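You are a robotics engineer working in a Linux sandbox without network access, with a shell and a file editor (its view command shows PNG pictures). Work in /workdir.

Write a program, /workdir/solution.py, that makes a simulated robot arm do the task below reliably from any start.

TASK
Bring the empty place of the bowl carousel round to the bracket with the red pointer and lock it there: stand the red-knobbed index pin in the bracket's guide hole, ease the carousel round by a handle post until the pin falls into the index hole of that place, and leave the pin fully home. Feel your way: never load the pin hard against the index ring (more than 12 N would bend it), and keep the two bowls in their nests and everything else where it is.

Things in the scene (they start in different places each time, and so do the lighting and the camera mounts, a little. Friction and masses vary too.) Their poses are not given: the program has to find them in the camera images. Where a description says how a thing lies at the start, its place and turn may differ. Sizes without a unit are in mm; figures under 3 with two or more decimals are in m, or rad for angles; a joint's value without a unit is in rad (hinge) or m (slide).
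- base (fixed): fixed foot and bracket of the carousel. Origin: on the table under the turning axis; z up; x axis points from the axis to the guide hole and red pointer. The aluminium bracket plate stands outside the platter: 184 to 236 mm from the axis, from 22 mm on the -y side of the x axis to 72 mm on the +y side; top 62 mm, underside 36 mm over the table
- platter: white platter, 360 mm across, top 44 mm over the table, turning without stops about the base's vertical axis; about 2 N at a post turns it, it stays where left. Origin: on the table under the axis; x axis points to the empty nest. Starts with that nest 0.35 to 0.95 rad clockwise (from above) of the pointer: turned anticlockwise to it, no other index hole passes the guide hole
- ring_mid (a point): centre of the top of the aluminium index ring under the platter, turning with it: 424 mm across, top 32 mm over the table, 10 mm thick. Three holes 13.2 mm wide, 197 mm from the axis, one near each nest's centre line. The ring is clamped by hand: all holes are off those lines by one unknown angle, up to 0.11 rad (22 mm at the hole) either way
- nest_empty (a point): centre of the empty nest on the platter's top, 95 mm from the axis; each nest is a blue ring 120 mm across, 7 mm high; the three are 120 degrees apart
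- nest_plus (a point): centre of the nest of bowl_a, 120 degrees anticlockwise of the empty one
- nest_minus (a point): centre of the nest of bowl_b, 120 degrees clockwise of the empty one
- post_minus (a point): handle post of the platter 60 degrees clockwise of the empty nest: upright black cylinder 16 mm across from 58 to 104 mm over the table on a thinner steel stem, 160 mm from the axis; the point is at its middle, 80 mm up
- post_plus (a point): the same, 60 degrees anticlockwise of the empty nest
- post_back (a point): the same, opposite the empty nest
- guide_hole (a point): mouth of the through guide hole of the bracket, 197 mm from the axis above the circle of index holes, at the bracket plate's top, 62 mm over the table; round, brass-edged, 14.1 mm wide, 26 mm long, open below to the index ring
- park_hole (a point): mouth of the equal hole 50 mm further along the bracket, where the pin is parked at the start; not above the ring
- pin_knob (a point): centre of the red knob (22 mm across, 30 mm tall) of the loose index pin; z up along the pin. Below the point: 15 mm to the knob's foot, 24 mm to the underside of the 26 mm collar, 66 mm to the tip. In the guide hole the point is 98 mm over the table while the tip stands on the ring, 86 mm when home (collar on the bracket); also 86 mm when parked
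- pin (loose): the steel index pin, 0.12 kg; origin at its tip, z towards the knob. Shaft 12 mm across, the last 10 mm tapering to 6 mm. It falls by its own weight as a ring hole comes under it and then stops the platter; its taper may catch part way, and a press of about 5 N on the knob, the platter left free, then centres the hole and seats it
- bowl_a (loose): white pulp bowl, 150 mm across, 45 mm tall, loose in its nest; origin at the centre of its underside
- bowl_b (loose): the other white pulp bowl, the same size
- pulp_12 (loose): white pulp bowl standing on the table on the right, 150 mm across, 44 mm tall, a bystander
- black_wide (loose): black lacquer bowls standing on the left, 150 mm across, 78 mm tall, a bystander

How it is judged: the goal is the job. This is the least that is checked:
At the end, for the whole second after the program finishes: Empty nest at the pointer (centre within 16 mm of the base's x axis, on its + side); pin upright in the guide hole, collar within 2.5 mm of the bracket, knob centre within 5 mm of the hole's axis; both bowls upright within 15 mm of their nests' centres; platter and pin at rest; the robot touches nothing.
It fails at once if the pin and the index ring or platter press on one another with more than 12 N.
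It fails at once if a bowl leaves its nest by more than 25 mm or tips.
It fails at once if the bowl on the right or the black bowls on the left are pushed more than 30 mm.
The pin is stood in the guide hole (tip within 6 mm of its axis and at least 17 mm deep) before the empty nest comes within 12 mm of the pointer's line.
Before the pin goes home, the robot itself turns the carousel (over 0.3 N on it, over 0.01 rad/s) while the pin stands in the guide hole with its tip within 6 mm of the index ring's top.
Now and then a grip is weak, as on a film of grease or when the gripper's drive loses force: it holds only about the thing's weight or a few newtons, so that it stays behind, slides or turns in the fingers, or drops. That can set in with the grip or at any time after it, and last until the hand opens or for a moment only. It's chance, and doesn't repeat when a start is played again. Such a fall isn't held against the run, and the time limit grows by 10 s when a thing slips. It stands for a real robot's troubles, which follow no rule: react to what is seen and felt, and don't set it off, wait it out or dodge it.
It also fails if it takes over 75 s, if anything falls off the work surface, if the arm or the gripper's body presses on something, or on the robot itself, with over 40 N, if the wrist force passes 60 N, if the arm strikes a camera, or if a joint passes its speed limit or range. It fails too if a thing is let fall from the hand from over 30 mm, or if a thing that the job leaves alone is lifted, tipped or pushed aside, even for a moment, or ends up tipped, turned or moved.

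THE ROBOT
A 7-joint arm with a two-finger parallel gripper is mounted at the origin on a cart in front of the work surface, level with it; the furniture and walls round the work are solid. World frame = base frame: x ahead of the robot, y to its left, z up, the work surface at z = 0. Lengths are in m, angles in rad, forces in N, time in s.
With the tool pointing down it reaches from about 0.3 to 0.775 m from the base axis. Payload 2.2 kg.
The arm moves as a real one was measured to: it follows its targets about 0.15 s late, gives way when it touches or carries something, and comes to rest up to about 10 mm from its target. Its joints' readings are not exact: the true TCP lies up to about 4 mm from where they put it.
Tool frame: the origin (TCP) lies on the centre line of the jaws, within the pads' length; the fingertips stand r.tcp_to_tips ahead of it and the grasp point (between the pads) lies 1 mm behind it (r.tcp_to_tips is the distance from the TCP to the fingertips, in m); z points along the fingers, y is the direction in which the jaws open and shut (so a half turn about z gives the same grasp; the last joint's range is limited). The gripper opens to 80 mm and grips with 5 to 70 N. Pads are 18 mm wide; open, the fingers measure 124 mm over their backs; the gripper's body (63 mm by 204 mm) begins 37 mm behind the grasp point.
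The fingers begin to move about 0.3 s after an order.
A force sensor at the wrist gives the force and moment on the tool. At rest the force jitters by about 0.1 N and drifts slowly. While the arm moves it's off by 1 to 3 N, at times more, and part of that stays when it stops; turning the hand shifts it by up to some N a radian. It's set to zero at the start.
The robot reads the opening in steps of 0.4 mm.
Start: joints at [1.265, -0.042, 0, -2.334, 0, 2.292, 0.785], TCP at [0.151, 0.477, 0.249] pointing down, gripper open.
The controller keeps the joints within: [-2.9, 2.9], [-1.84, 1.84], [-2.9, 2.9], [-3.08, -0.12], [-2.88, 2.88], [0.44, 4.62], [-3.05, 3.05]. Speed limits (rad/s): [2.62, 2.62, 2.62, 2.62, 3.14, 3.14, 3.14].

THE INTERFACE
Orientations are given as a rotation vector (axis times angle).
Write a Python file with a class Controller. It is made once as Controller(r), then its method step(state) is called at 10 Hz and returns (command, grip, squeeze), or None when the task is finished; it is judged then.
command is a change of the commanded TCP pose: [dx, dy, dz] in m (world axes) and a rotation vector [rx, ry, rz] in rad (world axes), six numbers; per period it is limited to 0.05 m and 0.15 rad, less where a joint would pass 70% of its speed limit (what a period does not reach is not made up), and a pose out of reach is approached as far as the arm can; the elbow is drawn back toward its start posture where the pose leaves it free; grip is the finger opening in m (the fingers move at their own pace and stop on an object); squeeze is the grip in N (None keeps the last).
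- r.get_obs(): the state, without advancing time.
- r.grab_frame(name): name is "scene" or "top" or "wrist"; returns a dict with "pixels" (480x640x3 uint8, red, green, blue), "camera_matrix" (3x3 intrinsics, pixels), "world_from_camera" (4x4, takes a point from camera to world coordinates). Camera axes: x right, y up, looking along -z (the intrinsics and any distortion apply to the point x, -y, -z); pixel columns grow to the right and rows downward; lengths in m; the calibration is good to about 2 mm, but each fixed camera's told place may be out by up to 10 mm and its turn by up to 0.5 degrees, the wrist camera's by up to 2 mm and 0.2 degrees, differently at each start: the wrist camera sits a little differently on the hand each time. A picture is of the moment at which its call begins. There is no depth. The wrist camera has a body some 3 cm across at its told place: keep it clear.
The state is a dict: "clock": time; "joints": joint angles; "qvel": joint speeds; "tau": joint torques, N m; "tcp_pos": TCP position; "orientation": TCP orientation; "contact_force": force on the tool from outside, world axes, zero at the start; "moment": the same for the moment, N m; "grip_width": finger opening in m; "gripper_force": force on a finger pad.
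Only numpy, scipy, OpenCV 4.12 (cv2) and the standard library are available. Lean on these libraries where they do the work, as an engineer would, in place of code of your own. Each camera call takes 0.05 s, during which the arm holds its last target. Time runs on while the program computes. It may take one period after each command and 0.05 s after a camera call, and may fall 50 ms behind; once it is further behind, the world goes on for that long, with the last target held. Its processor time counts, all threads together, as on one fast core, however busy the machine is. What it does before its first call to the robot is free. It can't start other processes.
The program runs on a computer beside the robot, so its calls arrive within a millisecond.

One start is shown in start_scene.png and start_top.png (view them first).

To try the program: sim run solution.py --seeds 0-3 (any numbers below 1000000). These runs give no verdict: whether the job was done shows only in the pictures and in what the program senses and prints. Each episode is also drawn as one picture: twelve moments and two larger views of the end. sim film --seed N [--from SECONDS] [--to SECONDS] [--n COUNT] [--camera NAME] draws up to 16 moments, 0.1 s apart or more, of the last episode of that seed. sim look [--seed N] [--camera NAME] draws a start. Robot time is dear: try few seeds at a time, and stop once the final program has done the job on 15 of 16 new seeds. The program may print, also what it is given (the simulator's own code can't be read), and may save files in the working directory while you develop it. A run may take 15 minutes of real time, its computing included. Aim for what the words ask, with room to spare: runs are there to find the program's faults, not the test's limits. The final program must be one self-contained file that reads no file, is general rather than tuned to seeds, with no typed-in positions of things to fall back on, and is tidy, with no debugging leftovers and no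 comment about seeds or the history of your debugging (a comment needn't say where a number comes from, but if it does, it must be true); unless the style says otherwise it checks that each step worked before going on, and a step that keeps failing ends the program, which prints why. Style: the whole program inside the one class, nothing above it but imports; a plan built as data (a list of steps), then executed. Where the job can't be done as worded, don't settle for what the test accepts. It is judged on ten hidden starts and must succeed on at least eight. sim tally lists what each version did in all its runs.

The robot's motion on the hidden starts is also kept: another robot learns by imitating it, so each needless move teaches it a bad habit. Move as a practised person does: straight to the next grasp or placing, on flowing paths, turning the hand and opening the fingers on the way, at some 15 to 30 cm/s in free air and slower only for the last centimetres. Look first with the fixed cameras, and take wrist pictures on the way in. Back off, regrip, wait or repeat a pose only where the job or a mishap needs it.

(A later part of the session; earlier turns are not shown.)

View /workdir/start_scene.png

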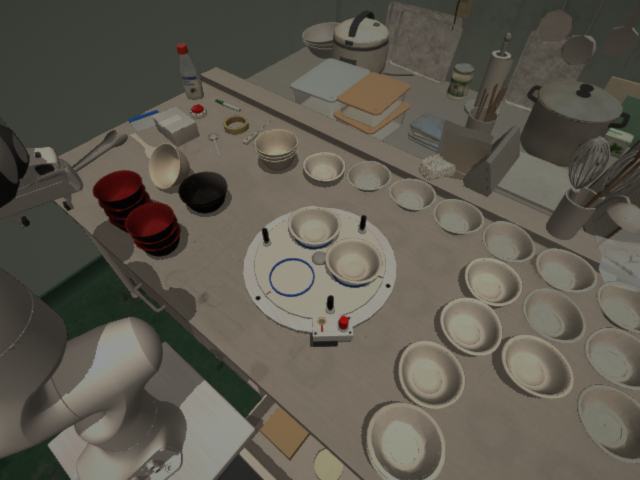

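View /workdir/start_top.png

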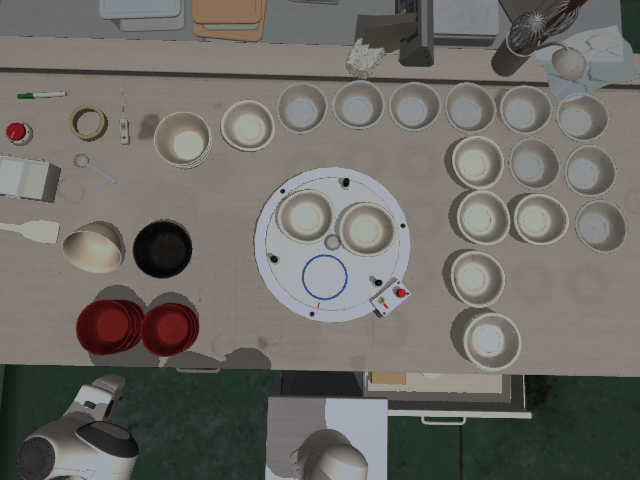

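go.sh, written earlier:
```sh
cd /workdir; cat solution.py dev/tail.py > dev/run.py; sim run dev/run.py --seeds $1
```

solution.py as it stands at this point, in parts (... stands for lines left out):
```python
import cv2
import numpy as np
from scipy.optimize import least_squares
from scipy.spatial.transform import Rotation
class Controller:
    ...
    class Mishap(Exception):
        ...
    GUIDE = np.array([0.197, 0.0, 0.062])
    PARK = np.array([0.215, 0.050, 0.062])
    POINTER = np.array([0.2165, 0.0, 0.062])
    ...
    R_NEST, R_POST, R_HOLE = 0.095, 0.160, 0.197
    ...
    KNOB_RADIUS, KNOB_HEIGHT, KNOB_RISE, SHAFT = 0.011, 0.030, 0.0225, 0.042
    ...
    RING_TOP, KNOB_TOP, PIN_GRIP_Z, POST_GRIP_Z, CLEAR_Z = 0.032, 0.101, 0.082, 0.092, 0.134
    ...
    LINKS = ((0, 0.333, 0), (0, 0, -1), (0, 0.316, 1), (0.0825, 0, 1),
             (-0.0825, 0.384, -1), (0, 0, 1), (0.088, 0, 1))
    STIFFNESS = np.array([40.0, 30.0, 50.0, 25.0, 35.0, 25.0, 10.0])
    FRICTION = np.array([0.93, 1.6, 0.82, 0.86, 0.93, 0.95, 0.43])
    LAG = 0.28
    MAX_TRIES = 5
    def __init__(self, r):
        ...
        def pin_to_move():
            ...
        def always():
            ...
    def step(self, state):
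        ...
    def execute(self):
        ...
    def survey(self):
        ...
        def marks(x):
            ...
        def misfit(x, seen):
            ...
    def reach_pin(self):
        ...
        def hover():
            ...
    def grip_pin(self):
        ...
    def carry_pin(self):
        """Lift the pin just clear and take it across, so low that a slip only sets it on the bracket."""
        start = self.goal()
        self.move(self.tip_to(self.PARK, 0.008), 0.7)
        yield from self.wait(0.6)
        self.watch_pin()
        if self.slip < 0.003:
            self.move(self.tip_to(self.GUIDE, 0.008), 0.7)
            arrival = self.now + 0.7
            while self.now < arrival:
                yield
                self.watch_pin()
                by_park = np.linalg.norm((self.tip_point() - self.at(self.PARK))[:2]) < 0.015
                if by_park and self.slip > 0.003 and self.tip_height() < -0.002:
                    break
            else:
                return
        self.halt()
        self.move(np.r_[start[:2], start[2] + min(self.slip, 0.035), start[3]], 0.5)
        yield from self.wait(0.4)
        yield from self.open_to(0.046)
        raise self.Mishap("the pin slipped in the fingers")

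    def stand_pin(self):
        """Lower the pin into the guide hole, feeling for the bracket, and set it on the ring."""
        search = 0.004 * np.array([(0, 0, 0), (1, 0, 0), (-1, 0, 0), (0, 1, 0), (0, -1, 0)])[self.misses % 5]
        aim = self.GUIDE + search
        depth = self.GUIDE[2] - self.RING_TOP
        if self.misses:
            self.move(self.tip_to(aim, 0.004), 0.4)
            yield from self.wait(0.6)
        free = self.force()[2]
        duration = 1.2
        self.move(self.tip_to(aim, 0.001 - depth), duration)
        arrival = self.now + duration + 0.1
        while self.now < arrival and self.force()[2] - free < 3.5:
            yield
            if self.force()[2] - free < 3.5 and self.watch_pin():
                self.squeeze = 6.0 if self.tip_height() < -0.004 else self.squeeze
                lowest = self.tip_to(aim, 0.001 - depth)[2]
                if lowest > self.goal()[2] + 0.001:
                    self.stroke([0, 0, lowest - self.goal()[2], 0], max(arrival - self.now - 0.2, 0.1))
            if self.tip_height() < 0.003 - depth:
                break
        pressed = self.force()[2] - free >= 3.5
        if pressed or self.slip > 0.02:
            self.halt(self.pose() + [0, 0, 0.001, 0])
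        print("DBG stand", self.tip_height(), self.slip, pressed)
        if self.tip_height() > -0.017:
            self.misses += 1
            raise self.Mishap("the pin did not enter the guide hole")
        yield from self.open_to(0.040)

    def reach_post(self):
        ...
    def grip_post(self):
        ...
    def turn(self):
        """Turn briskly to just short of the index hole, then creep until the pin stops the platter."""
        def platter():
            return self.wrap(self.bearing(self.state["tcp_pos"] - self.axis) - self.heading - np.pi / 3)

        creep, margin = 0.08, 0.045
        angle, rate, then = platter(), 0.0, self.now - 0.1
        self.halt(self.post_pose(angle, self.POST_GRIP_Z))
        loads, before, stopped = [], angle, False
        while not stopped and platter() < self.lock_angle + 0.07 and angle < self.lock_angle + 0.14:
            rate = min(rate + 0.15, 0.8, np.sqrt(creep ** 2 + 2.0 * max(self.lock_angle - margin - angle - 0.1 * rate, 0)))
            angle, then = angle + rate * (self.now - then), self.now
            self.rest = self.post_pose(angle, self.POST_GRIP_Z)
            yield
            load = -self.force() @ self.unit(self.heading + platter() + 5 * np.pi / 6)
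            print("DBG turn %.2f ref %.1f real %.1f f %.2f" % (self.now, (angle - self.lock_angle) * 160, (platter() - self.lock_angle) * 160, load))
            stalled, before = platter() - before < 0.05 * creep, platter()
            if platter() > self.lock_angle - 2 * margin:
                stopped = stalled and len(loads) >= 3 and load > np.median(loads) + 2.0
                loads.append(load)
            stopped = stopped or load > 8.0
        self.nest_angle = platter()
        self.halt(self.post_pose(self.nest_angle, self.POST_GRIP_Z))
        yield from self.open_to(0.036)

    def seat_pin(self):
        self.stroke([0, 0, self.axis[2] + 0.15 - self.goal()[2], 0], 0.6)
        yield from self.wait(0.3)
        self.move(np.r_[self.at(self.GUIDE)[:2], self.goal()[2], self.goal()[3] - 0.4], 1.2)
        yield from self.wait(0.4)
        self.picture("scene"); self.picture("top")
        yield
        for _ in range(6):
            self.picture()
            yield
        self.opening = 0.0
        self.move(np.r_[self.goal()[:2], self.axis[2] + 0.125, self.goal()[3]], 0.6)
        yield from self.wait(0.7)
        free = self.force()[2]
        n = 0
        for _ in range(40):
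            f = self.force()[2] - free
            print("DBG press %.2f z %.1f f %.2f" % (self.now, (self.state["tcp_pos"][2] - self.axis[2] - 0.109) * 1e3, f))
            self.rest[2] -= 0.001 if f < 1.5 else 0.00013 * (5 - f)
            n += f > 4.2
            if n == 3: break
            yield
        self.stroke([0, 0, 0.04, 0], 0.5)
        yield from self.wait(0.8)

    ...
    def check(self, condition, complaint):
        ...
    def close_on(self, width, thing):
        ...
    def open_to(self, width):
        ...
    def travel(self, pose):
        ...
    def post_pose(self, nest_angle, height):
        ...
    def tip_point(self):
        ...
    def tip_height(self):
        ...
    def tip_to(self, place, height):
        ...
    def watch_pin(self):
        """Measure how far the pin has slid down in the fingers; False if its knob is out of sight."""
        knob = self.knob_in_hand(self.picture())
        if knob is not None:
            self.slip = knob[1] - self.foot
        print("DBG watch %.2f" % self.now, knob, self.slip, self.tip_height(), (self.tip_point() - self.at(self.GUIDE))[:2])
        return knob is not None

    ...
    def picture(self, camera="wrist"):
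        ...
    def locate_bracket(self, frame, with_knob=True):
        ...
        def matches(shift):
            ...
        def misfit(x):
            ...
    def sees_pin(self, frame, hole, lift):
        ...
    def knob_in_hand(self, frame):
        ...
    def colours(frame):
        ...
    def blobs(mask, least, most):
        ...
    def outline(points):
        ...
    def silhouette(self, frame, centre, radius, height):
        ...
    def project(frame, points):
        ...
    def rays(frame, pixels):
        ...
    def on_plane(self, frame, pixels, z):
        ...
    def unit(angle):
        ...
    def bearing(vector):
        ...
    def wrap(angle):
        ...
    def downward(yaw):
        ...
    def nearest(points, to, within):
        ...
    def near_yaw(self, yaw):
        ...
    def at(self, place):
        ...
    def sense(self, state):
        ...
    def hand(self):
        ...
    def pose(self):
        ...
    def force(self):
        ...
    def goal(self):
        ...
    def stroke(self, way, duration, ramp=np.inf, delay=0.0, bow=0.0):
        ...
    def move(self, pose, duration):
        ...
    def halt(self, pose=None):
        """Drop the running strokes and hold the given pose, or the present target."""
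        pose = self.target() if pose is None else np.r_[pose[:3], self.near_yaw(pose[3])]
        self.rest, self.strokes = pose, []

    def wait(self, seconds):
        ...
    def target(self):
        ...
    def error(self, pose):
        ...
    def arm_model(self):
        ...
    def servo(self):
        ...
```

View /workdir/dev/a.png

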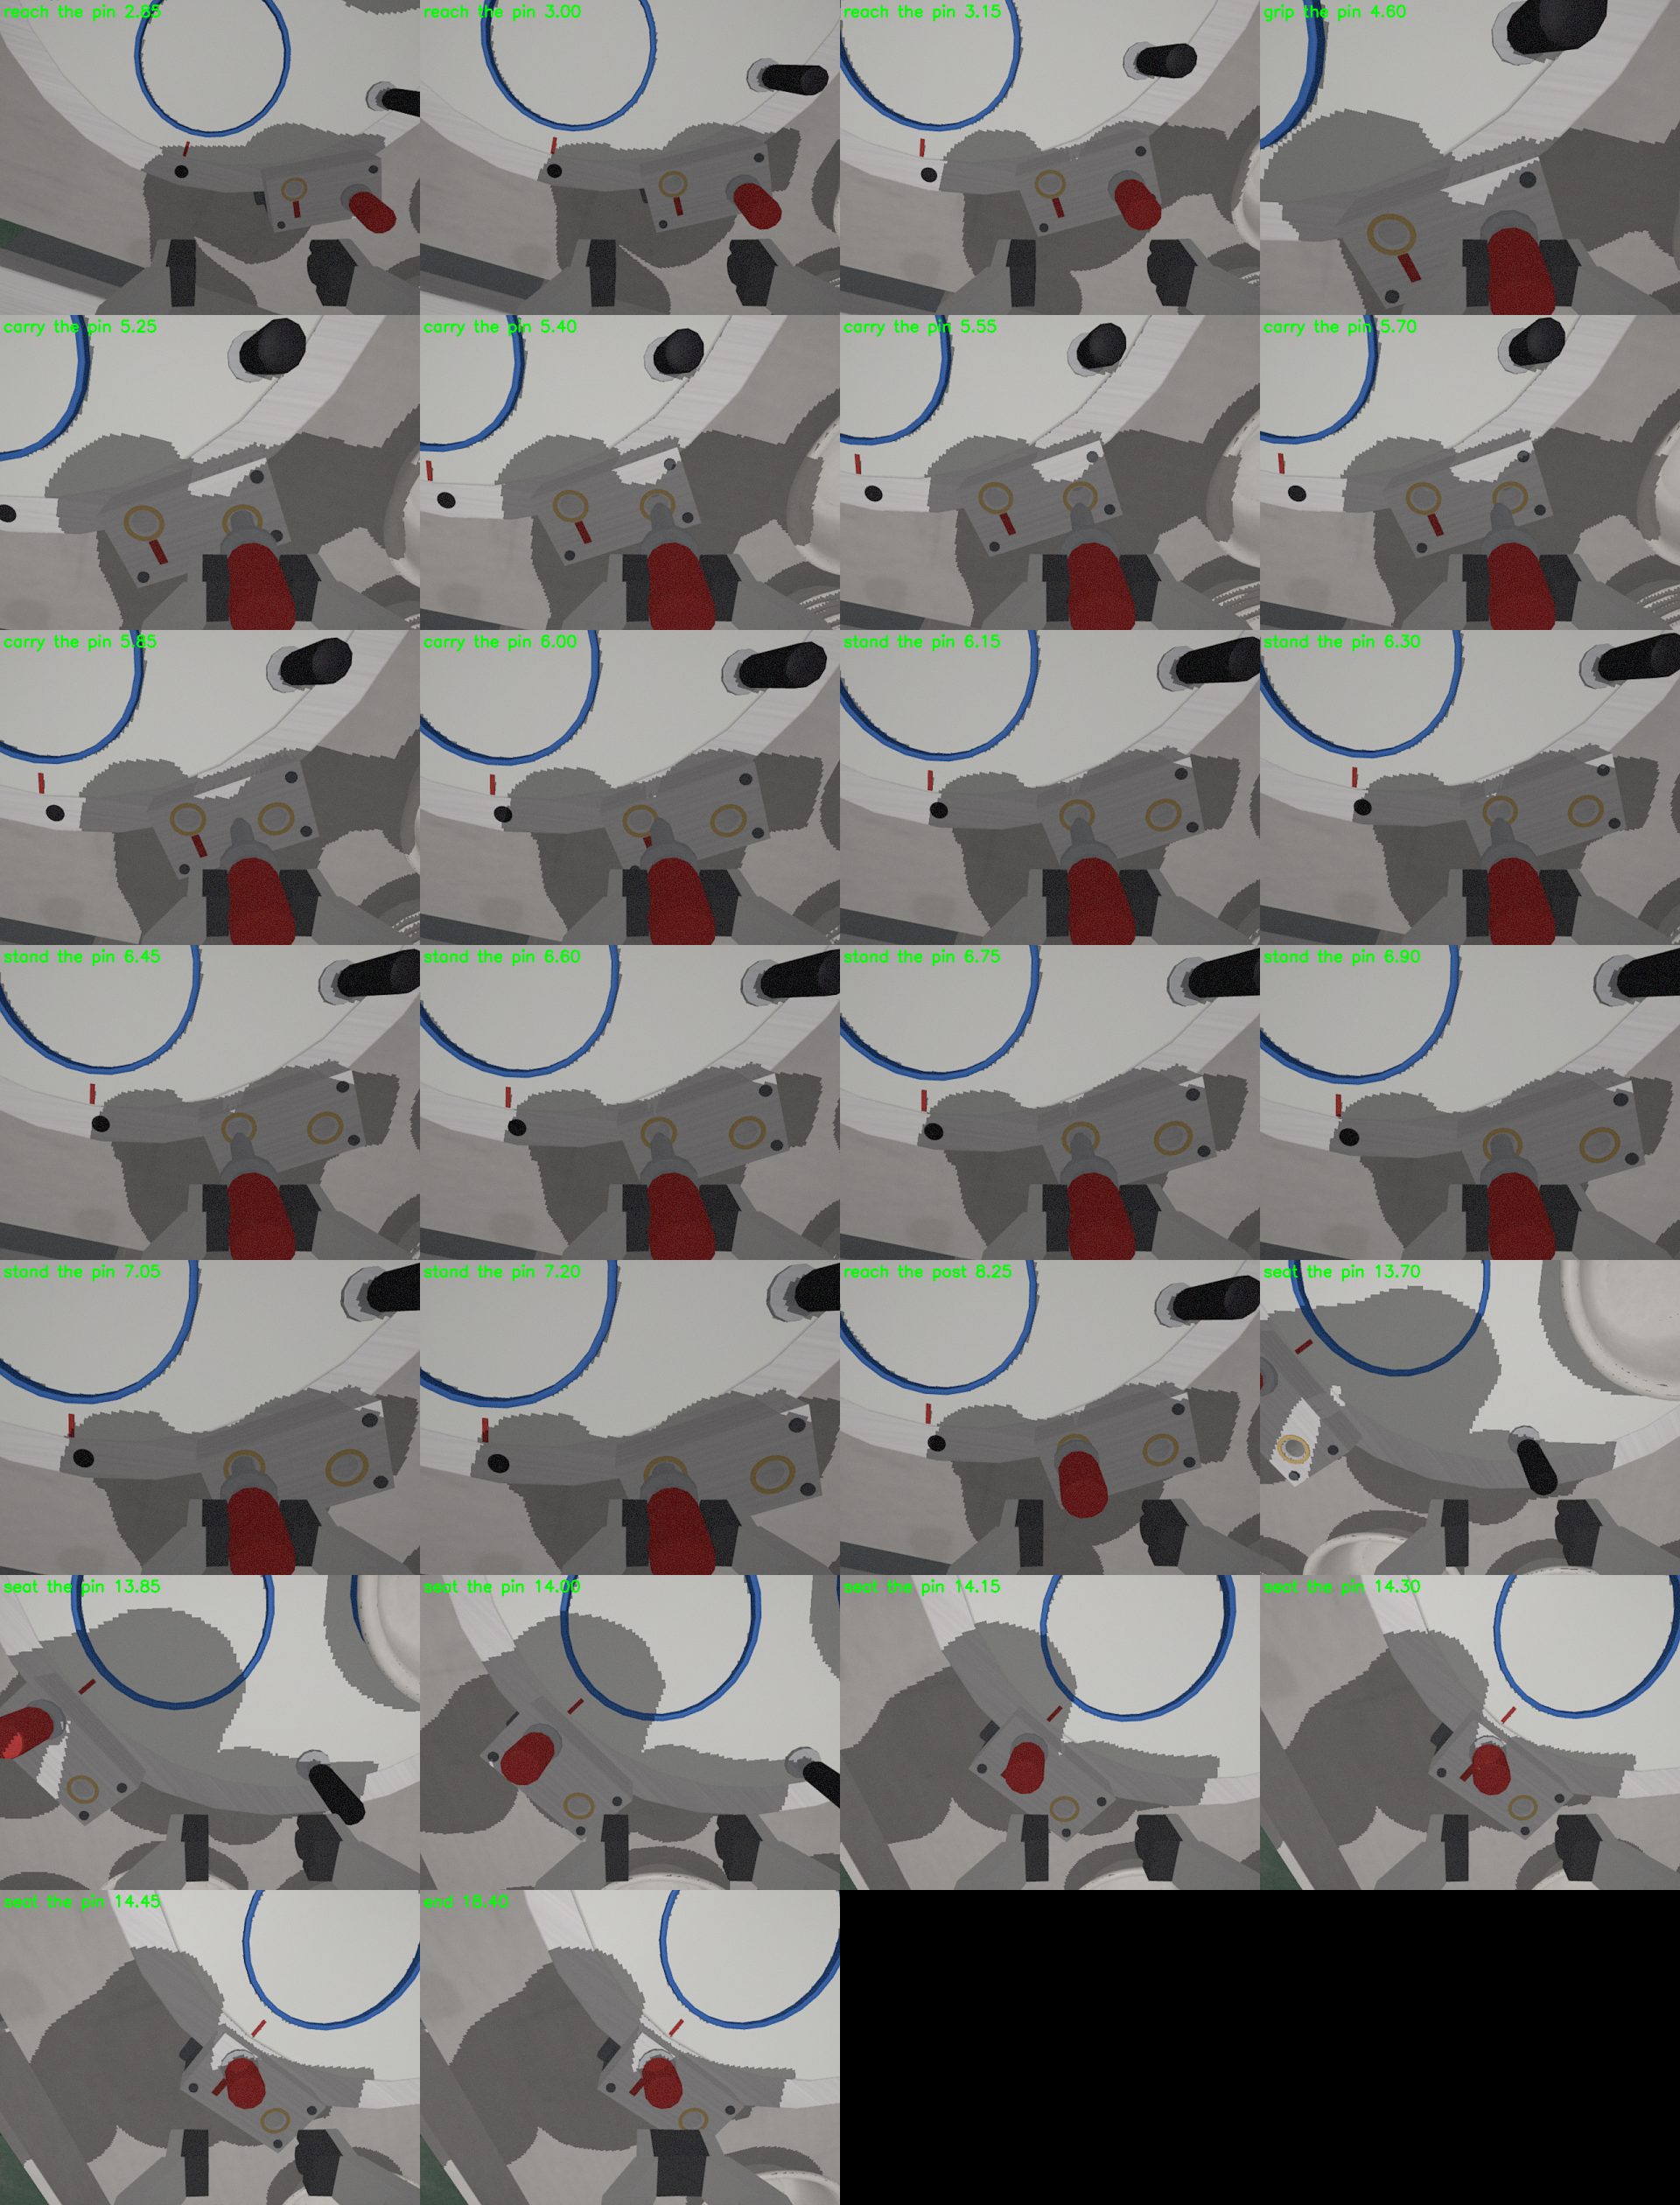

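```bash
cd /workdir; python3 - <<'E'
s=open('solution.py').read()
s=s.replace('''        pose = self.target() if pose is None else np.r_[pose[:3], self.near_yaw(pose[3])]
        self.rest, self.strokes = pose, []
''','''        if pose is None:
            self.rest = self.target()
        else:
            self.rest = np.r_[pose[:3], self.near_yaw(pose[3])]
            self.trail = [(self.now - 0.1, self.rest.copy())]
        self.strokes = []
''')
s=s.replace('''            self.move(self.tip_to(self.GUIDE, 0.008), 0.7)
            arrival = self.now + 0.7''','''            self.stroke(self.tip_to(self.GUIDE, 0.008) - self.goal(), 0.8, bow=np.array([0, 0, 0.002, 0]))
            arrival = self.now + 0.75''')
s=s.replace("0.001 - depth","0.0015 - depth")
s=s.replace("stopped = stopped or load > 8.0","stopped = stopped or (stalled and load > 7.0 and self.now > begun + 0.35)").replace("angle, rate, then = platter(), 0.0, self.now - 0.1","angle, rate, begun, then = platter(), 0.0, self.now, self.now - 0.1")
s=s.replace("self.halt(self.post_pose(self.nest_angle, self.POST_GRIP_Z))\n        yield from self.open_to(0.036)","self.halt(self.post_pose(self.nest_angle - 0.005, self.POST_GRIP_Z))\n        yield from self.open_to(0.036)")
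s=s.replace('''        print("DBG watch %.2f" % self.now, knob, self.slip, self.tip_height(), (self.tip_point() - self.at(self.GUIDE))[:2])''','''        print("DBG watch %.2f" % self.now, knob is not None, "slip %.1f h %.1f" % (self.slip * 1e3, self.tip_height() * 1e3), (self.tip_point() - self.at(self.GUIDE))[:2] * 1e3, self.force().round(1))''')
s=s.replace('''            print("DBG turn %.2f''','''            if platter() > self.lock_angle - 0.03: print("DBG turn %.2f''').replace('''            print("DBG press''','''            if f > 2: print("DBG press''')
open('solution.py','w').write(s)
E
bash dev/go.sh 1-6
```

```text
seed 1: ran (21.95 s)
  peaks (forces smoothed over 0.04 s; joint_speed as a share of its limit): {'wrist_N': 12.38, 'joint_speed': 0.42}
  printed:
    log 2
    DBG survey [0.5247 0.1502 0.    ] -1.8671438177770905 -0.7048943440334714 -0.00864331497243862 [ True  True  True  True  True  True]
    DBG look 2.60 3 [ 0.4735 -0.0477  0.0646] -1.7999761970273995 3.358381037484548
    DBG look 2.75 3 [ 0.4722 -0.0493  0.0627] -1.7663803299776213 3.246848272385023
    DBG look 2.90 2 [ 0.4721 -0.0494  0.0628] -1.763258496364417 3.15979213225836
    DBG sees [312.2827 356.4073] 4863.770900289739 [array([446.439 , 339.8208])]
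    DBG sees [444.9707 327.6761] 4441.235614235004 [array([446.439 , 339.8208])]
    DBG look 4.35 2 [ 0.472  -0.0493  0.0635] -1.7650395101730634 3.5545030181825155
    DBG grip [-0.0002 -0.0056  0.0627] -0.001248462364175612 [0.51   0.144  0.0015] -1.7650395101730634
    DBG watch 5.00 True slip 0.0 h -8.0 [ 43.8213 -25.2173] [-1.3 -0.9 -0.4]
    DBG watch 5.15 True slip -0.0 h 8.8 [ 44.7621 -24.7905] [-0.1 -0.5  0.2]
    DBG watch 5.30 True slip -0.0 h 9.8 [ 43.0084 -25.2064] [ 0.3 -1.  -1. ]
    DBG watch 5.45 True slip -0.0 h 5.1 [ 37.9031 -23.1207] [ 0.8 -0.8 -2. ]
    DBG watch 5.60 True slip -0.0 h 2.8 [ 27.2821 -15.3595] [ 0.7  0.1 -2.3]
    DBG watch 5.75 True slip -0.0 h 4.8 [12.2628 -5.0109] [ 0.   2.1 -2. ]
    DBG watch 5.90 True slip -0.0 h 7.3 [0.2999 0.0265] [-1.4  0.5 -1.6]
    DBG watch 6.05 True slip -0.0 h 7.9 [-2.8204  0.6696] [-0.8 -0.2 -1.4]
    DBG watch 6.20 True slip -0.0 h 5.4 [-2.2959  1.1196] [-0.8  0.5 -1. ]
    DBG watch 6.35 True slip -0.0 h 0.3 [-1.013   1.1042] [-0.5 -0.2 -1.7]
    DBG stand -0.0016216295459328262 -5.93603784118657e-06 True
    6.5 s, stand the pin: the pin did not enter the guide hole
    DBG watch 7.30 True slip -0.3 h 2.9 [-0.7047 -3.1341] [-0.5 -0.6 -1.9]
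    DBG watch 7.45 True slip -0.3 h 2.8 [-0.6612 -2.4231] [-0.  -0.1 -1.4]
    DBG watch 7.60 True slip -0.4 h 2.3 [-1.3611 -2.9006] [-0.4 -0.1 -1.1]
    DBG watch 7.75 True slip -0.3 h -1.4 [-0.9419 -3.256 ] [-2.1 -0.7 11.1]
    DBG stand -0.0014163419838608068 -0.00031995061138714864 True
    7.8 s, stand the pin: the pin did not enter the guide hole
    DBG watch 8.60 True slip -0.4 h 2.4 [-0.0069  4.7702] [-0.6  0.2 -1.7]
    DBG watch 8.75 True slip -0.4 h 2.4 [-0.0179  4.7645] [-0.2 -0.2 -1.5]
    DBG watch 8.90 True slip -0.4 h 2.1 [-0.0788  5.089 ] [-0.5 -0.1 -1.2]
    DBG watch 9.05 True slip -0.4 h -1.9 [0.0031 5.0186] [ 0.3 -0.3 -1.5]
    DBG watch 9.20 True slip -0.4 h -9.7 [0.1486 5.0277] [ 1.2  0.9 -0.1]
    DBG watch 9.35 True slip -0.4 h -17.8 [0.5114 5.2923] [ 0.4 -0.3 -1.2]
    DBG watch 9.50 True slip -0.3 h -24.9 [0.4516 4.8546] [ 0.8  0.6 -1.9]
    DBG watch 9.65 True slip -0.3 h -29.1 [0.4798 4.6727] [ 1.   0.2 -1.4]
    DBG stand -0.029055535662524827 -0.0002881331033723483 False
    DBG sees [358.1363 353.2625] 6473.241360957625 [array([364.5305, 360.1727])]
    DBG turn 14.20 ref -1.3 real -1.6 f -2.53
    DBG turn 14.30 ref -0.0 real 1.8 f -2.35
    DBG turn 14.40 ref 1.2 real 1.0 f -1.83
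    DBG turn 14.50 ref 2.5 real -0.0 f -1.60
    DBG turn 14.60 ref 3.8 real 0.7 f -1.89
    DBG turn 14.70 ref 5.1 real 2.4 f -1.96
    DBG turn 14.80 ref 6.4 real 4.3 f -1.82
    DBG turn 14.90 ref 7.6 real 6.1 f -1.59
    DBG turn 15.00 ref 8.9 real 7.4 f -1.61
    DBG turn 15.10 ref 10.2 real 8.2 f -1.04
    DBG turn 15.20 ref 11.5 real 9.3 f -1.22
    DBG turn 15.30 ref 12.8 real 10.9 f -1.79
    DBG turn 15.40 ref 14.0 real 12.2 f -1.94
    DBG press 18.80 z 11.9 f 3.07
    DBG press 18.90 z 11.9 f 2.71
    DBG press 19.00 z 11.9 f 2.37
    DBG press 19.10 z 11.9 f 2.80
    DBG press 19.20 z 11.8 f 3.89
    DBG press 19.30 z 11.7 f 4.13
    DBG press 19.40 z 11.7 f 4.16
    DBG press 19.50 z 11.7 f 4.60
    DBG press 19.60 z 11.7 f 4.75
    DBG press 19.70 z 11.7 f 4.74
    20.5 s: the carousel is locked and the pin is home
seed 2: ran (19.55 s)
  peaks (forces smoothed over 0.04 s; joint_speed as a share of its limit): {'wrist_N': 5.54, 'joint_speed': 0.46}
  printed:
    log 3
    DBG survey [0.5841 0.1299 0.    ] -2.468131898271681 -0.9137476683945742 0.057472509113666574 [ True False False  True False  True]
    DBG look 2.40 3 [0.4225 0.0042 0.0641] -2.4760483382407843 0.5349574632400177
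    DBG look 2.55 3 [0.4226 0.0041 0.064 ] -2.479155389178321 0.49935277360383973
    DBG look 2.70 3 [0.4225 0.0039 0.0637] -2.47960146639424 0.41925639085171246
    DBG sees [304.804  327.0484] 4812.178679995122 [array([439.392 , 317.9198])]
    DBG sees [439.2572 317.759 ] 4401.369951367415 [array([439.392 , 317.9198])]
    DBG look 4.15 2 [0.4226 0.0042 0.0641] -2.4799049769803148 0.7700260717465426
    DBG grip [ 0.0011 -0.0021  0.0622] 0.007272619219814688 [0.5781 0.1252 0.0021] -2.4799049769803148
    DBG watch 4.80 True slip -0.1 h -8.6 [ 17.5441 -48.7938] [-0.1  0.3 -1.6]
    DBG watch 4.95 True slip 0.0 h 8.2 [ 17.2646 -48.4821] [-0.4 -0.4 -0.4]
    DBG watch 5.10 True slip -0.0 h 10.0 [ 13.3676 -47.868 ] [ 0.1 -1.4 -1.5]
    DBG watch 5.25 True slip -0.0 h 7.6 [ 11.2281 -42.6997] [ 0.1 -1.1 -0.8]
    DBG watch 5.40 True slip 0.0 h 6.2 [  8.9702 -27.9825] [-0.6 -0.1 -1.2]
    DBG watch 5.55 True slip -0.0 h 6.3 [ 4.1263 -8.8307] [-1.   0.6 -0.9]
    DBG watch 5.70 True slip -0.0 h 6.8 [-1.0436 -0.8046] [-0.3  0.1 -0.9]
    DBG watch 5.85 True slip -0.0 h 7.3 [-2.4916 -0.3727] [-0.9 -1.  -1. ]
    DBG watch 6.00 True slip -0.1 h 5.6 [-1.3809 -0.4283] [-0.4 -0.7 -0.8]
    DBG watch 6.15 True slip -0.0 h 0.4 [-1.463   0.6326] [-0.5  0.3 -0.8]
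    DBG watch 6.30 True slip -0.0 h -7.0 [-1.8689  1.2917] [ 0.4 -0.4 -1. ]
    DBG watch 6.45 True slip -0.0 h -15.6 [-1.6101  1.034 ] [ 0.5 -0.2 -0.1]
    DBG watch 6.60 True slip 0.0 h -23.7 [-1.2464  0.8592] [-0.7 -1.  -1.4]
    DBG watch 6.75 True slip -0.1 h -29.2 [-0.8575  0.6677] [ 0.4  0.6 -1.1]
    DBG stand -0.029210346512595332 -9.037741585021797e-05 False
    DBG sees [369.6004 342.2013] 6680.325742847781 [array([369.0294, 344.4986])]
    DBG turn 11.50 ref -0.7 real -4.4 f 1.85
    DBG turn 11.60 ref 0.5 real -2.8 f 1.62
    DBG turn 11.70 ref 1.8 real -1.4 f 1.15
    DBG turn 11.80 ref 3.1 real -0.5 f 1.85
    DBG turn 11.90 ref 4.4 real 0.3 f 1.87
    DBG turn 12.00 ref 5.7 real 0.7 f 4.06
    DBG press 16.70 z -0.9 f 2.59
    DBG press 16.80 z -0.9 f 2.95
    DBG press 16.90 z -0.9 f 2.87
    DBG press 17.00 z -0.9 f 3.99
    DBG press 17.10 z -1.0 f 4.65
    DBG press 17.20 z -0.9 f 4.83
    DBG press 17.30 z -1.0 f 4.94
    18.1 s: the carousel is locked and the pin is home
seed 3: ran (23.15 s)
  peaks (forces smoothed over 0.04 s; joint_speed as a share of its limit): {'wrist_N': 22.07, 'joint_speed': 0.43}
  printed:
    log 4
    DBG survey [ 0.5753 -0.0053  0.    ] -2.087441806722331 -0.8210341964189372 -0.0712968153867903 [ True  True  True  True  True  True]
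    DBG look 3.00 3 [ 0.4776 -0.1672  0.0637] -2.066867572878288 1.0287116922021333
    DBG look 3.15 3 [ 0.4776 -0.1672  0.0643] -2.075210286194567 2.116628921575625
    DBG look 3.30 3 [ 0.4777 -0.1673  0.0643] -2.086056314374203 3.1604164376113886
    DBG sees [298.1644 328.7675] 4531.791707169374 [array([429.0823, 317.1257])]
    DBG sees [428.6105 315.1771] 4088.4396798868183 [array([429.0823, 317.1257])]
    DBG look 4.75 2 [ 0.4776 -0.1674  0.0645] -2.084206405081137 3.3356105921223502
    DBG grip [-0.0001 -0.0024  0.0623] 0.005871796322005587 [0.5743 0.0042 0.0025] -2.084206405081137
    DBG watch 5.40 True slip 22.7 h -29.4 [ 35.1197 -39.6439] [0.3 0.2 0.7]
    6.2 s, carry the pin: the pin slipped in the fingers
    DBG look 7.65 2 [ 0.4775 -0.1675  0.0645] -2.0822424375932473 3.4289050312073073
    DBG grip [-0.     -0.0023  0.0627] 0.006433990066670406 [0.5739 0.0043 0.0025] -2.0822424375932473
    DBG watch 8.30 True slip -0.0 h -6.8 [ 34.6117 -38.7508] [-1.1  0.3  0.6]
    DBG watch 8.45 True slip 0.0 h 9.5 [ 34.8055 -37.7393] [ 0.2 -0.4 -0.2]
    DBG watch 8.60 True slip 0.0 h 9.5 [ 32.5365 -37.1547] [ 0.6 -0.5 -1. ]
    DBG watch 8.75 True slip 0.0 h 4.8 [ 28.6368 -33.6388] [ 0.4 -1.2 -2.2]
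    DBG watch 8.90 True slip 0.0 h 3.1 [ 21.7884 -21.7319] [ 1.3 -1.8 -2.4]
    DBG watch 9.05 True slip -0.0 h 5.4 [10.4382 -7.2513] [ 0.8  1.1 -2. ]
    DBG watch 9.20 True slip -0.0 h 7.5 [0.3681 0.9464] [-0.2  0.5 -1.4]
    DBG watch 9.35 True slip 0.1 h 7.6 [-2.5257  1.9342] [-0.6  0.  -1.6]
    DBG watch 9.50 True slip 0.1 h 4.9 [-2.022   1.6049] [ 0.2 -0.9 -0.7]
    DBG watch 9.65 True slip 0.0 h 0.1 [-0.9094  0.9803] [-0.1 -0.6 -1.3]
    DBG watch 9.80 True slip -0.0 h -7.5 [-0.9291  1.2123] [-0.3 -0.  -0.9]
    DBG watch 9.95 True slip 0.1 h -16.7 [-1.1785  1.5293] [ 0.2 -0.6 -1.2]
    DBG watch 10.10 True slip 0.1 h -24.9 [-1.3249  1.285 ] [ 0.5  0.  -1.8]
    DBG watch 10.25 True slip 0.1 h -29.8 [-1.2068  0.9701] [ 0.2 -0.5 -2. ]
    DBG stand -0.029789678450629978 0.00014701822150005317 False
    DBG sees [366.8505 341.8386] 6496.192432710624 [array([367.6115, 344.1768])]
    DBG turn 14.90 ref 0.3 real -3.8 f 3.46
    DBG turn 15.00 ref 1.6 real -2.3 f 2.53
    DBG turn 15.10 ref 2.9 real -0.5 f 2.57
    DBG turn 15.20 ref 4.2 real -0.0 f 3.35
    DBG turn 15.30 ref 5.5 real -0.0 f 4.69
    DBG turn 15.40 ref 6.7 real 0.1 f 6.23
    DBG press 20.10 z -0.9 f 2.62
    DBG press 20.20 z -0.9 f 3.83
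    DBG press 20.30 z -0.9 f 3.96
    DBG press 20.40 z -0.9 f 3.69
    DBG press 20.50 z -0.9 f 3.73
    DBG press 20.60 z -1.0 f 4.15
    DBG press 20.70 z -1.0 f 4.51
    DBG press 20.80 z -0.9 f 4.63
    DBG press 20.90 z -1.0 f 4.25
    21.7 s: the carousel is locked and the pin is home
seed 4: ran (20.15 s)
  peaks (forces smoothed over 0.04 s; joint_speed as a share of its limit): {'wrist_N': 8.15, 'joint_speed': 0.44}
  printed:
    log 5
    DBG survey [ 0.6092 -0.0358  0.    ] -1.8873751895847315 -0.8241467273536429 -0.04394030009100244 [ True  True  True  True  True  True]
    DBG look 3.30 3 [ 0.5592 -0.2254  0.0622] -1.8435027616372721 2.193621397372969
    DBG look 3.45 3 [ 0.5587 -0.2259  0.062 ] -1.8330958139075595 1.6288435528923628
    DBG look 3.60 3 [ 0.5588 -0.2262  0.062 ] -1.8547377917546666 4.5789648252837765
    DBG sees [315.9497 333.5094] 4780.156452754869 [array([450.7509, 318.7775])]
    DBG sees [448.799  313.7504] 4391.860604234564 [array([450.7509, 318.7775])]
    DBG look 5.05 2 [ 0.5588 -0.2258  0.063 ] -1.8532720710291002 4.259081156816592
    DBG grip [ 0.0004 -0.003   0.0609] 0.0035779157815179485 [ 0.6137 -0.0366  0.001 ] -1.8532720710291002
    DBG watch 5.70 True slip -0.0 h -5.8 [ 42.81   -29.8119] [ 0.5 -0.5  0.5]
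    DBG watch 5.85 True slip -0.0 h 9.5 [ 42.6079 -28.9179] [-0.8  0.2 -0.3]
    DBG watch 6.00 True slip -0.0 h 8.4 [ 40.1322 -28.0334] [-0.2 -0.2 -1.4]
    DBG watch 6.15 True slip -0.0 h 3.3 [ 36.7664 -26.5173] [ 0.8 -0.2 -2.6]
    DBG watch 6.30 True slip -0.0 h 2.8 [ 28.0286 -18.3381] [ 0.3 -0.3 -1.5]
    DBG watch 6.45 True slip -0.0 h 5.8 [13.5197 -7.0529] [ 0.   0.  -2.1]
    DBG watch 6.60 True slip -0.0 h 7.4 [ 0.8831 -0.1713] [-0.8  1.  -1.5]
    DBG watch 6.75 True slip -0.0 h 6.9 [-2.8491  1.6235] [-0.1  0.2 -2. ]
    DBG watch 6.90 True slip 0.0 h 5.8 [-2.4219  2.3917] [ 0.4  0.8 -1.1]
    DBG watch 7.05 True slip -0.1 h 1.2 [-1.1496  2.1495] [ 0.1  0.5 -0.5]
    DBG watch 7.20 True slip -0.0 h -8.1 [-1.1375  1.4565] [-0.4  0.1 -1.4]
    DBG watch 7.35 True slip 0.0 h -17.6 [-0.9079  1.6078] [ 0.6  0.2 -1.3]
    DBG watch 7.50 True slip -0.0 h -24.8 [-0.8568  1.6195] [-0.1  0.3 -1.3]
    DBG watch 7.65 True slip -0.0 h -29.0 [-0.7665  1.6102] [ 0.2  1.1 -1.4]
    DBG stand -0.029043932936859203 -2.1453093484530283e-05 False
    DBG sees [363.7759 338.2111] 6357.356864234294 [array([363.2719, 340.603 ])]
    DBG turn 12.40 ref 1.1 real -4.3 f 2.59
    DBG turn 12.50 ref 2.4 real -2.8 f 1.83
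    DBG turn 12.60 ref 3.7 real -0.9 f 3.63
    DBG turn 12.70 ref 5.0 real -0.9 f 3.58
    DBG turn 12.80 ref 6.2 real -0.9 f 4.60
    DBG turn 12.90 ref 7.5 real -0.7 f 6.31
    DBG press 17.50 z 1.1 f 4.07
    DBG press 17.60 z 1.1 f 4.85
    DBG press 17.70 z 1.1 f 3.93
    DBG press 17.80 z 1.1 f 4.46
    DBG press 17.90 z 1.1 f 4.29
    18.7 s: the carousel is locked and the pin is home
seed 5: ran (19.85 s)
  peaks (forces smoothed over 0.04 s; joint_speed as a share of its limit): {'wrist_N': 8.17, 'joint_speed': 0.51}
  printed:
    log 6
    DBG survey [0.5954 0.0177 0.    ] -2.3358511392713925 -0.9245120768809407 0.10075287255016238 [ True  True  True  True  True  True]
    DBG look 2.80 3 [ 0.4639 -0.1227  0.0638] -2.342647645188555 0.45939362113208476
    DBG look 2.95 3 [ 0.4639 -0.1232  0.0635] -2.3438193359820554 0.6455721215886001
    DBG look 3.10 3 [ 0.4638 -0.1236  0.063 ] -2.3443913268826346 0.8437256355052227
    DBG sees [339.9908 311.3825] 4370.819952872829 [array([467.4023, 302.9967])]
    DBG sees [466.8346 302.6072] 4158.25103013128 [array([467.4023, 302.9967])]
    DBG look 4.55 2 [ 0.4635 -0.124   0.0625] -2.341751331439563 0.8478605447267569
    DBG grip [-0.0001 -0.0019  0.063 ] 0.007134092744222248 [0.6008 0.0173 0.0005] -2.341751331439563
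    DBG watch 5.20 True slip -0.0 h -6.9 [ 24.5074 -46.3375] [ 1.4 -0.3 -0.7]
    DBG watch 5.35 True slip 0.0 h 8.8 [ 23.6643 -45.5605] [ 1.1  0.6 -0.4]
    DBG watch 5.50 True slip 0.0 h 9.1 [ 19.9313 -44.5035] [ 0.7 -0.3 -1.2]
    DBG watch 5.65 True slip 0.0 h 6.0 [ 18.2678 -39.8869] [ 0.2 -1.3 -1.7]
    DBG watch 5.80 True slip -0.0 h 4.6 [ 14.8042 -25.8501] [ 1.3 -1.4  0.3]
    DBG watch 5.95 True slip 0.0 h 5.7 [ 7.1614 -8.6934] [ 0.1  0.1 -0.5]
    DBG watch 6.10 True slip -0.0 h 7.3 [-0.4708 -0.6449] [ 0.1  0.6 -1. ]
    DBG watch 6.25 True slip -0.0 h 7.8 [-2.476   0.1683] [ 1.  -0.4 -1.2]
    DBG watch 6.40 True slip -0.0 h 5.6 [-1.7829  1.0631] [ 0.6 -0.1 -1.1]
    DBG watch 6.55 True slip -0.0 h 0.7 [-0.6723  1.6983] [ 0.9 -0.3 -0.9]
    DBG watch 6.70 True slip 0.0 h -7.2 [-0.9631  1.3096] [0.6 0.5 0.3]
    DBG watch 6.85 True slip 0.1 h -16.2 [-1.2385  0.9899] [ 1.8  0.4 -1.8]
    DBG watch 7.00 True slip 0.0 h -24.2 [-1.1908  1.1213] [ 1.7  0.  -1.2]
    DBG watch 7.15 True slip 0.0 h -29.1 [-0.9429  0.5164] [ 0.4  0.2 -1. ]
    DBG stand -0.029060223003255392 3.077845692793513e-05 False
    DBG sees [368.3275 341.4436] 6525.979986024766 [array([367.3948, 344.6071])]
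    DBG turn 12.00 ref -0.3 real -4.2 f 2.69
    DBG turn 12.10 ref 0.9 real -2.6 f 0.94
    DBG turn 12.20 ref 2.2 real -1.0 f 2.05
    DBG turn 12.30 ref 3.5 real -0.7 f 3.38
    DBG turn 12.40 ref 4.8 real -0.7 f 4.72
    DBG turn 12.50 ref 6.1 real -0.5 f 6.53
    DBG press 17.40 z 0.9 f 8.20
    DBG press 17.50 z 0.9 f 5.18
    DBG press 17.60 z 0.9 f 4.38
    18.4 s: the carousel is locked and the pin is home
seed 6: ran (22.55 s)
  peaks (forces smoothed over 0.04 s; joint_speed as a share of its limit): {'wrist_N': 11.03, 'joint_speed': 0.46}
  printed:
    log 7
    DBG survey [0.5902 0.044  0.    ] -2.259560134581944 -0.7577840044356172 -0.03856557965463083 [ True  True  True  True  True  True]
    DBG look 2.80 3 [ 0.4652 -0.1025  0.0659] -2.272597556915668 0.9734552020939712
    DBG look 2.95 3 [ 0.4653 -0.1027  0.0657] -2.2773978771510692 0.9146894346716733
    DBG look 3.10 3 [ 0.4652 -0.103   0.0654] -2.27810430966405 0.8546773692145349
    DBG sees [296.8923 320.566 ] 4825.740897303767 [array([432.7939, 310.7428])]
    DBG sees [432.5874 310.2369] 4356.27096099293 [array([432.7939, 310.7428])]
    DBG look 4.55 2 [ 0.465  -0.1033  0.065 ] -2.2759225843429816 0.7596535166585555
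    DBG grip [-0.0001 -0.0018  0.0629] 0.007169912268200171 [0.5926 0.0467 0.003 ] -2.2759225843429816
    DBG watch 5.20 True slip 5.4 h -12.5 [ 27.6347 -44.8914] [ 0.1 -0.9 -1.6]
    6.0 s, carry the pin: the pin slipped in the fingers
    DBG look 7.45 2 [ 0.4649 -0.1034  0.065 ] -2.2737816360707694 0.7573942736704978
    DBG grip [ 0.0001 -0.0019  0.0617] 0.005813842368396924 [0.5922 0.0469 0.003 ] -2.2737816360707694
    DBG watch 8.10 True slip -0.0 h -6.6 [ 26.9141 -44.6355] [-0.2 -2.  -1.4]
    DBG watch 8.25 True slip -0.0 h 8.9 [ 26.5893 -43.8878] [ 1.3 -0.3 -1.2]
    DBG watch 8.40 True slip -0.0 h 9.2 [ 23.4471 -43.0594] [ 0.6 -0.6 -1. ]
    DBG watch 8.55 True slip 0.0 h 5.7 [ 20.9949 -38.7096] [ 0.6 -2.  -0.6]
    DBG watch 8.70 True slip 0.0 h 4.4 [ 16.5425 -24.5463] [ 1.3 -1.7  0.3]
    DBG watch 8.85 True slip -0.0 h 5.7 [ 7.9017 -7.4879] [ 0.4 -0.5 -0.3]
    DBG watch 9.00 True slip 0.0 h 7.2 [-0.0581  1.251 ] [ 0.7  1.  -0.5]
    DBG watch 9.15 True slip -0.1 h 7.6 [-2.248   1.7191] [ 0.7 -0.6 -1. ]
    DBG watch 9.30 True slip -0.0 h 5.2 [-1.7954  1.4869] [ 0.9 -0.8 -0.7]
    DBG watch 9.45 True slip 0.0 h 0.4 [-0.8896  1.0266] [ 0.8 -0.3 -0.9]
    DBG watch 9.60 True slip -0.0 h -7.3 [-1.079   1.0496] [ 0.7 -0.7 -0.6]
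    DBG watch 9.75 True slip 0.0 h -16.5 [-1.2736  1.4907] [ 0.3 -1.2 -1.2]
    DBG watch 9.90 True slip 0.0 h -24.7 [-1.3873  1.2956] [ 0.6  0.4 -1. ]
    DBG watch 10.05 True slip 0.1 h -29.6 [-1.1527  0.9474] [ 0.9 -0.5 -1.1]
    DBG stand -0.02960577584736749 8.653771332892135e-05 False
    DBG sees [369.6269 342.2272] 6503.809831279599 [array([371.0688, 342.7944])]
    DBG turn 14.80 ref 0.7 real -3.3 f 3.08
    DBG turn 14.90 ref 2.0 real -1.8 f 3.19
    DBG turn 15.00 ref 3.3 real -0.3 f 3.06
    DBG turn 15.10 ref 4.6 real 0.4 f 3.73
    DBG turn 15.20 ref 5.8 real 0.5 f 4.40
    DBG turn 15.30 ref 7.1 real 0.7 f 6.83
    DBG press 20.10 z -1.6 f 4.62
    DBG press 20.20 z -1.6 f 5.00
    DBG press 20.30 z -1.6 f 4.73
    21.1 s: the carousel is locked and the pin is home
seed 1 drawn, picture: /workdir/pics/film_19_1.png
seed 2 drawn, picture: /workdir/pics/film_19_2.png
seed 3 drawn, picture: /workdir/pics/film_19_3.png
seed 4 drawn, picture: /workdir/pics/film_19_4.png
seed 5 drawn, picture: /workdir/pics/film_19_5.png
seed 6 drawn, picture: /workdir/pics/film_19_6.png
6 run
```

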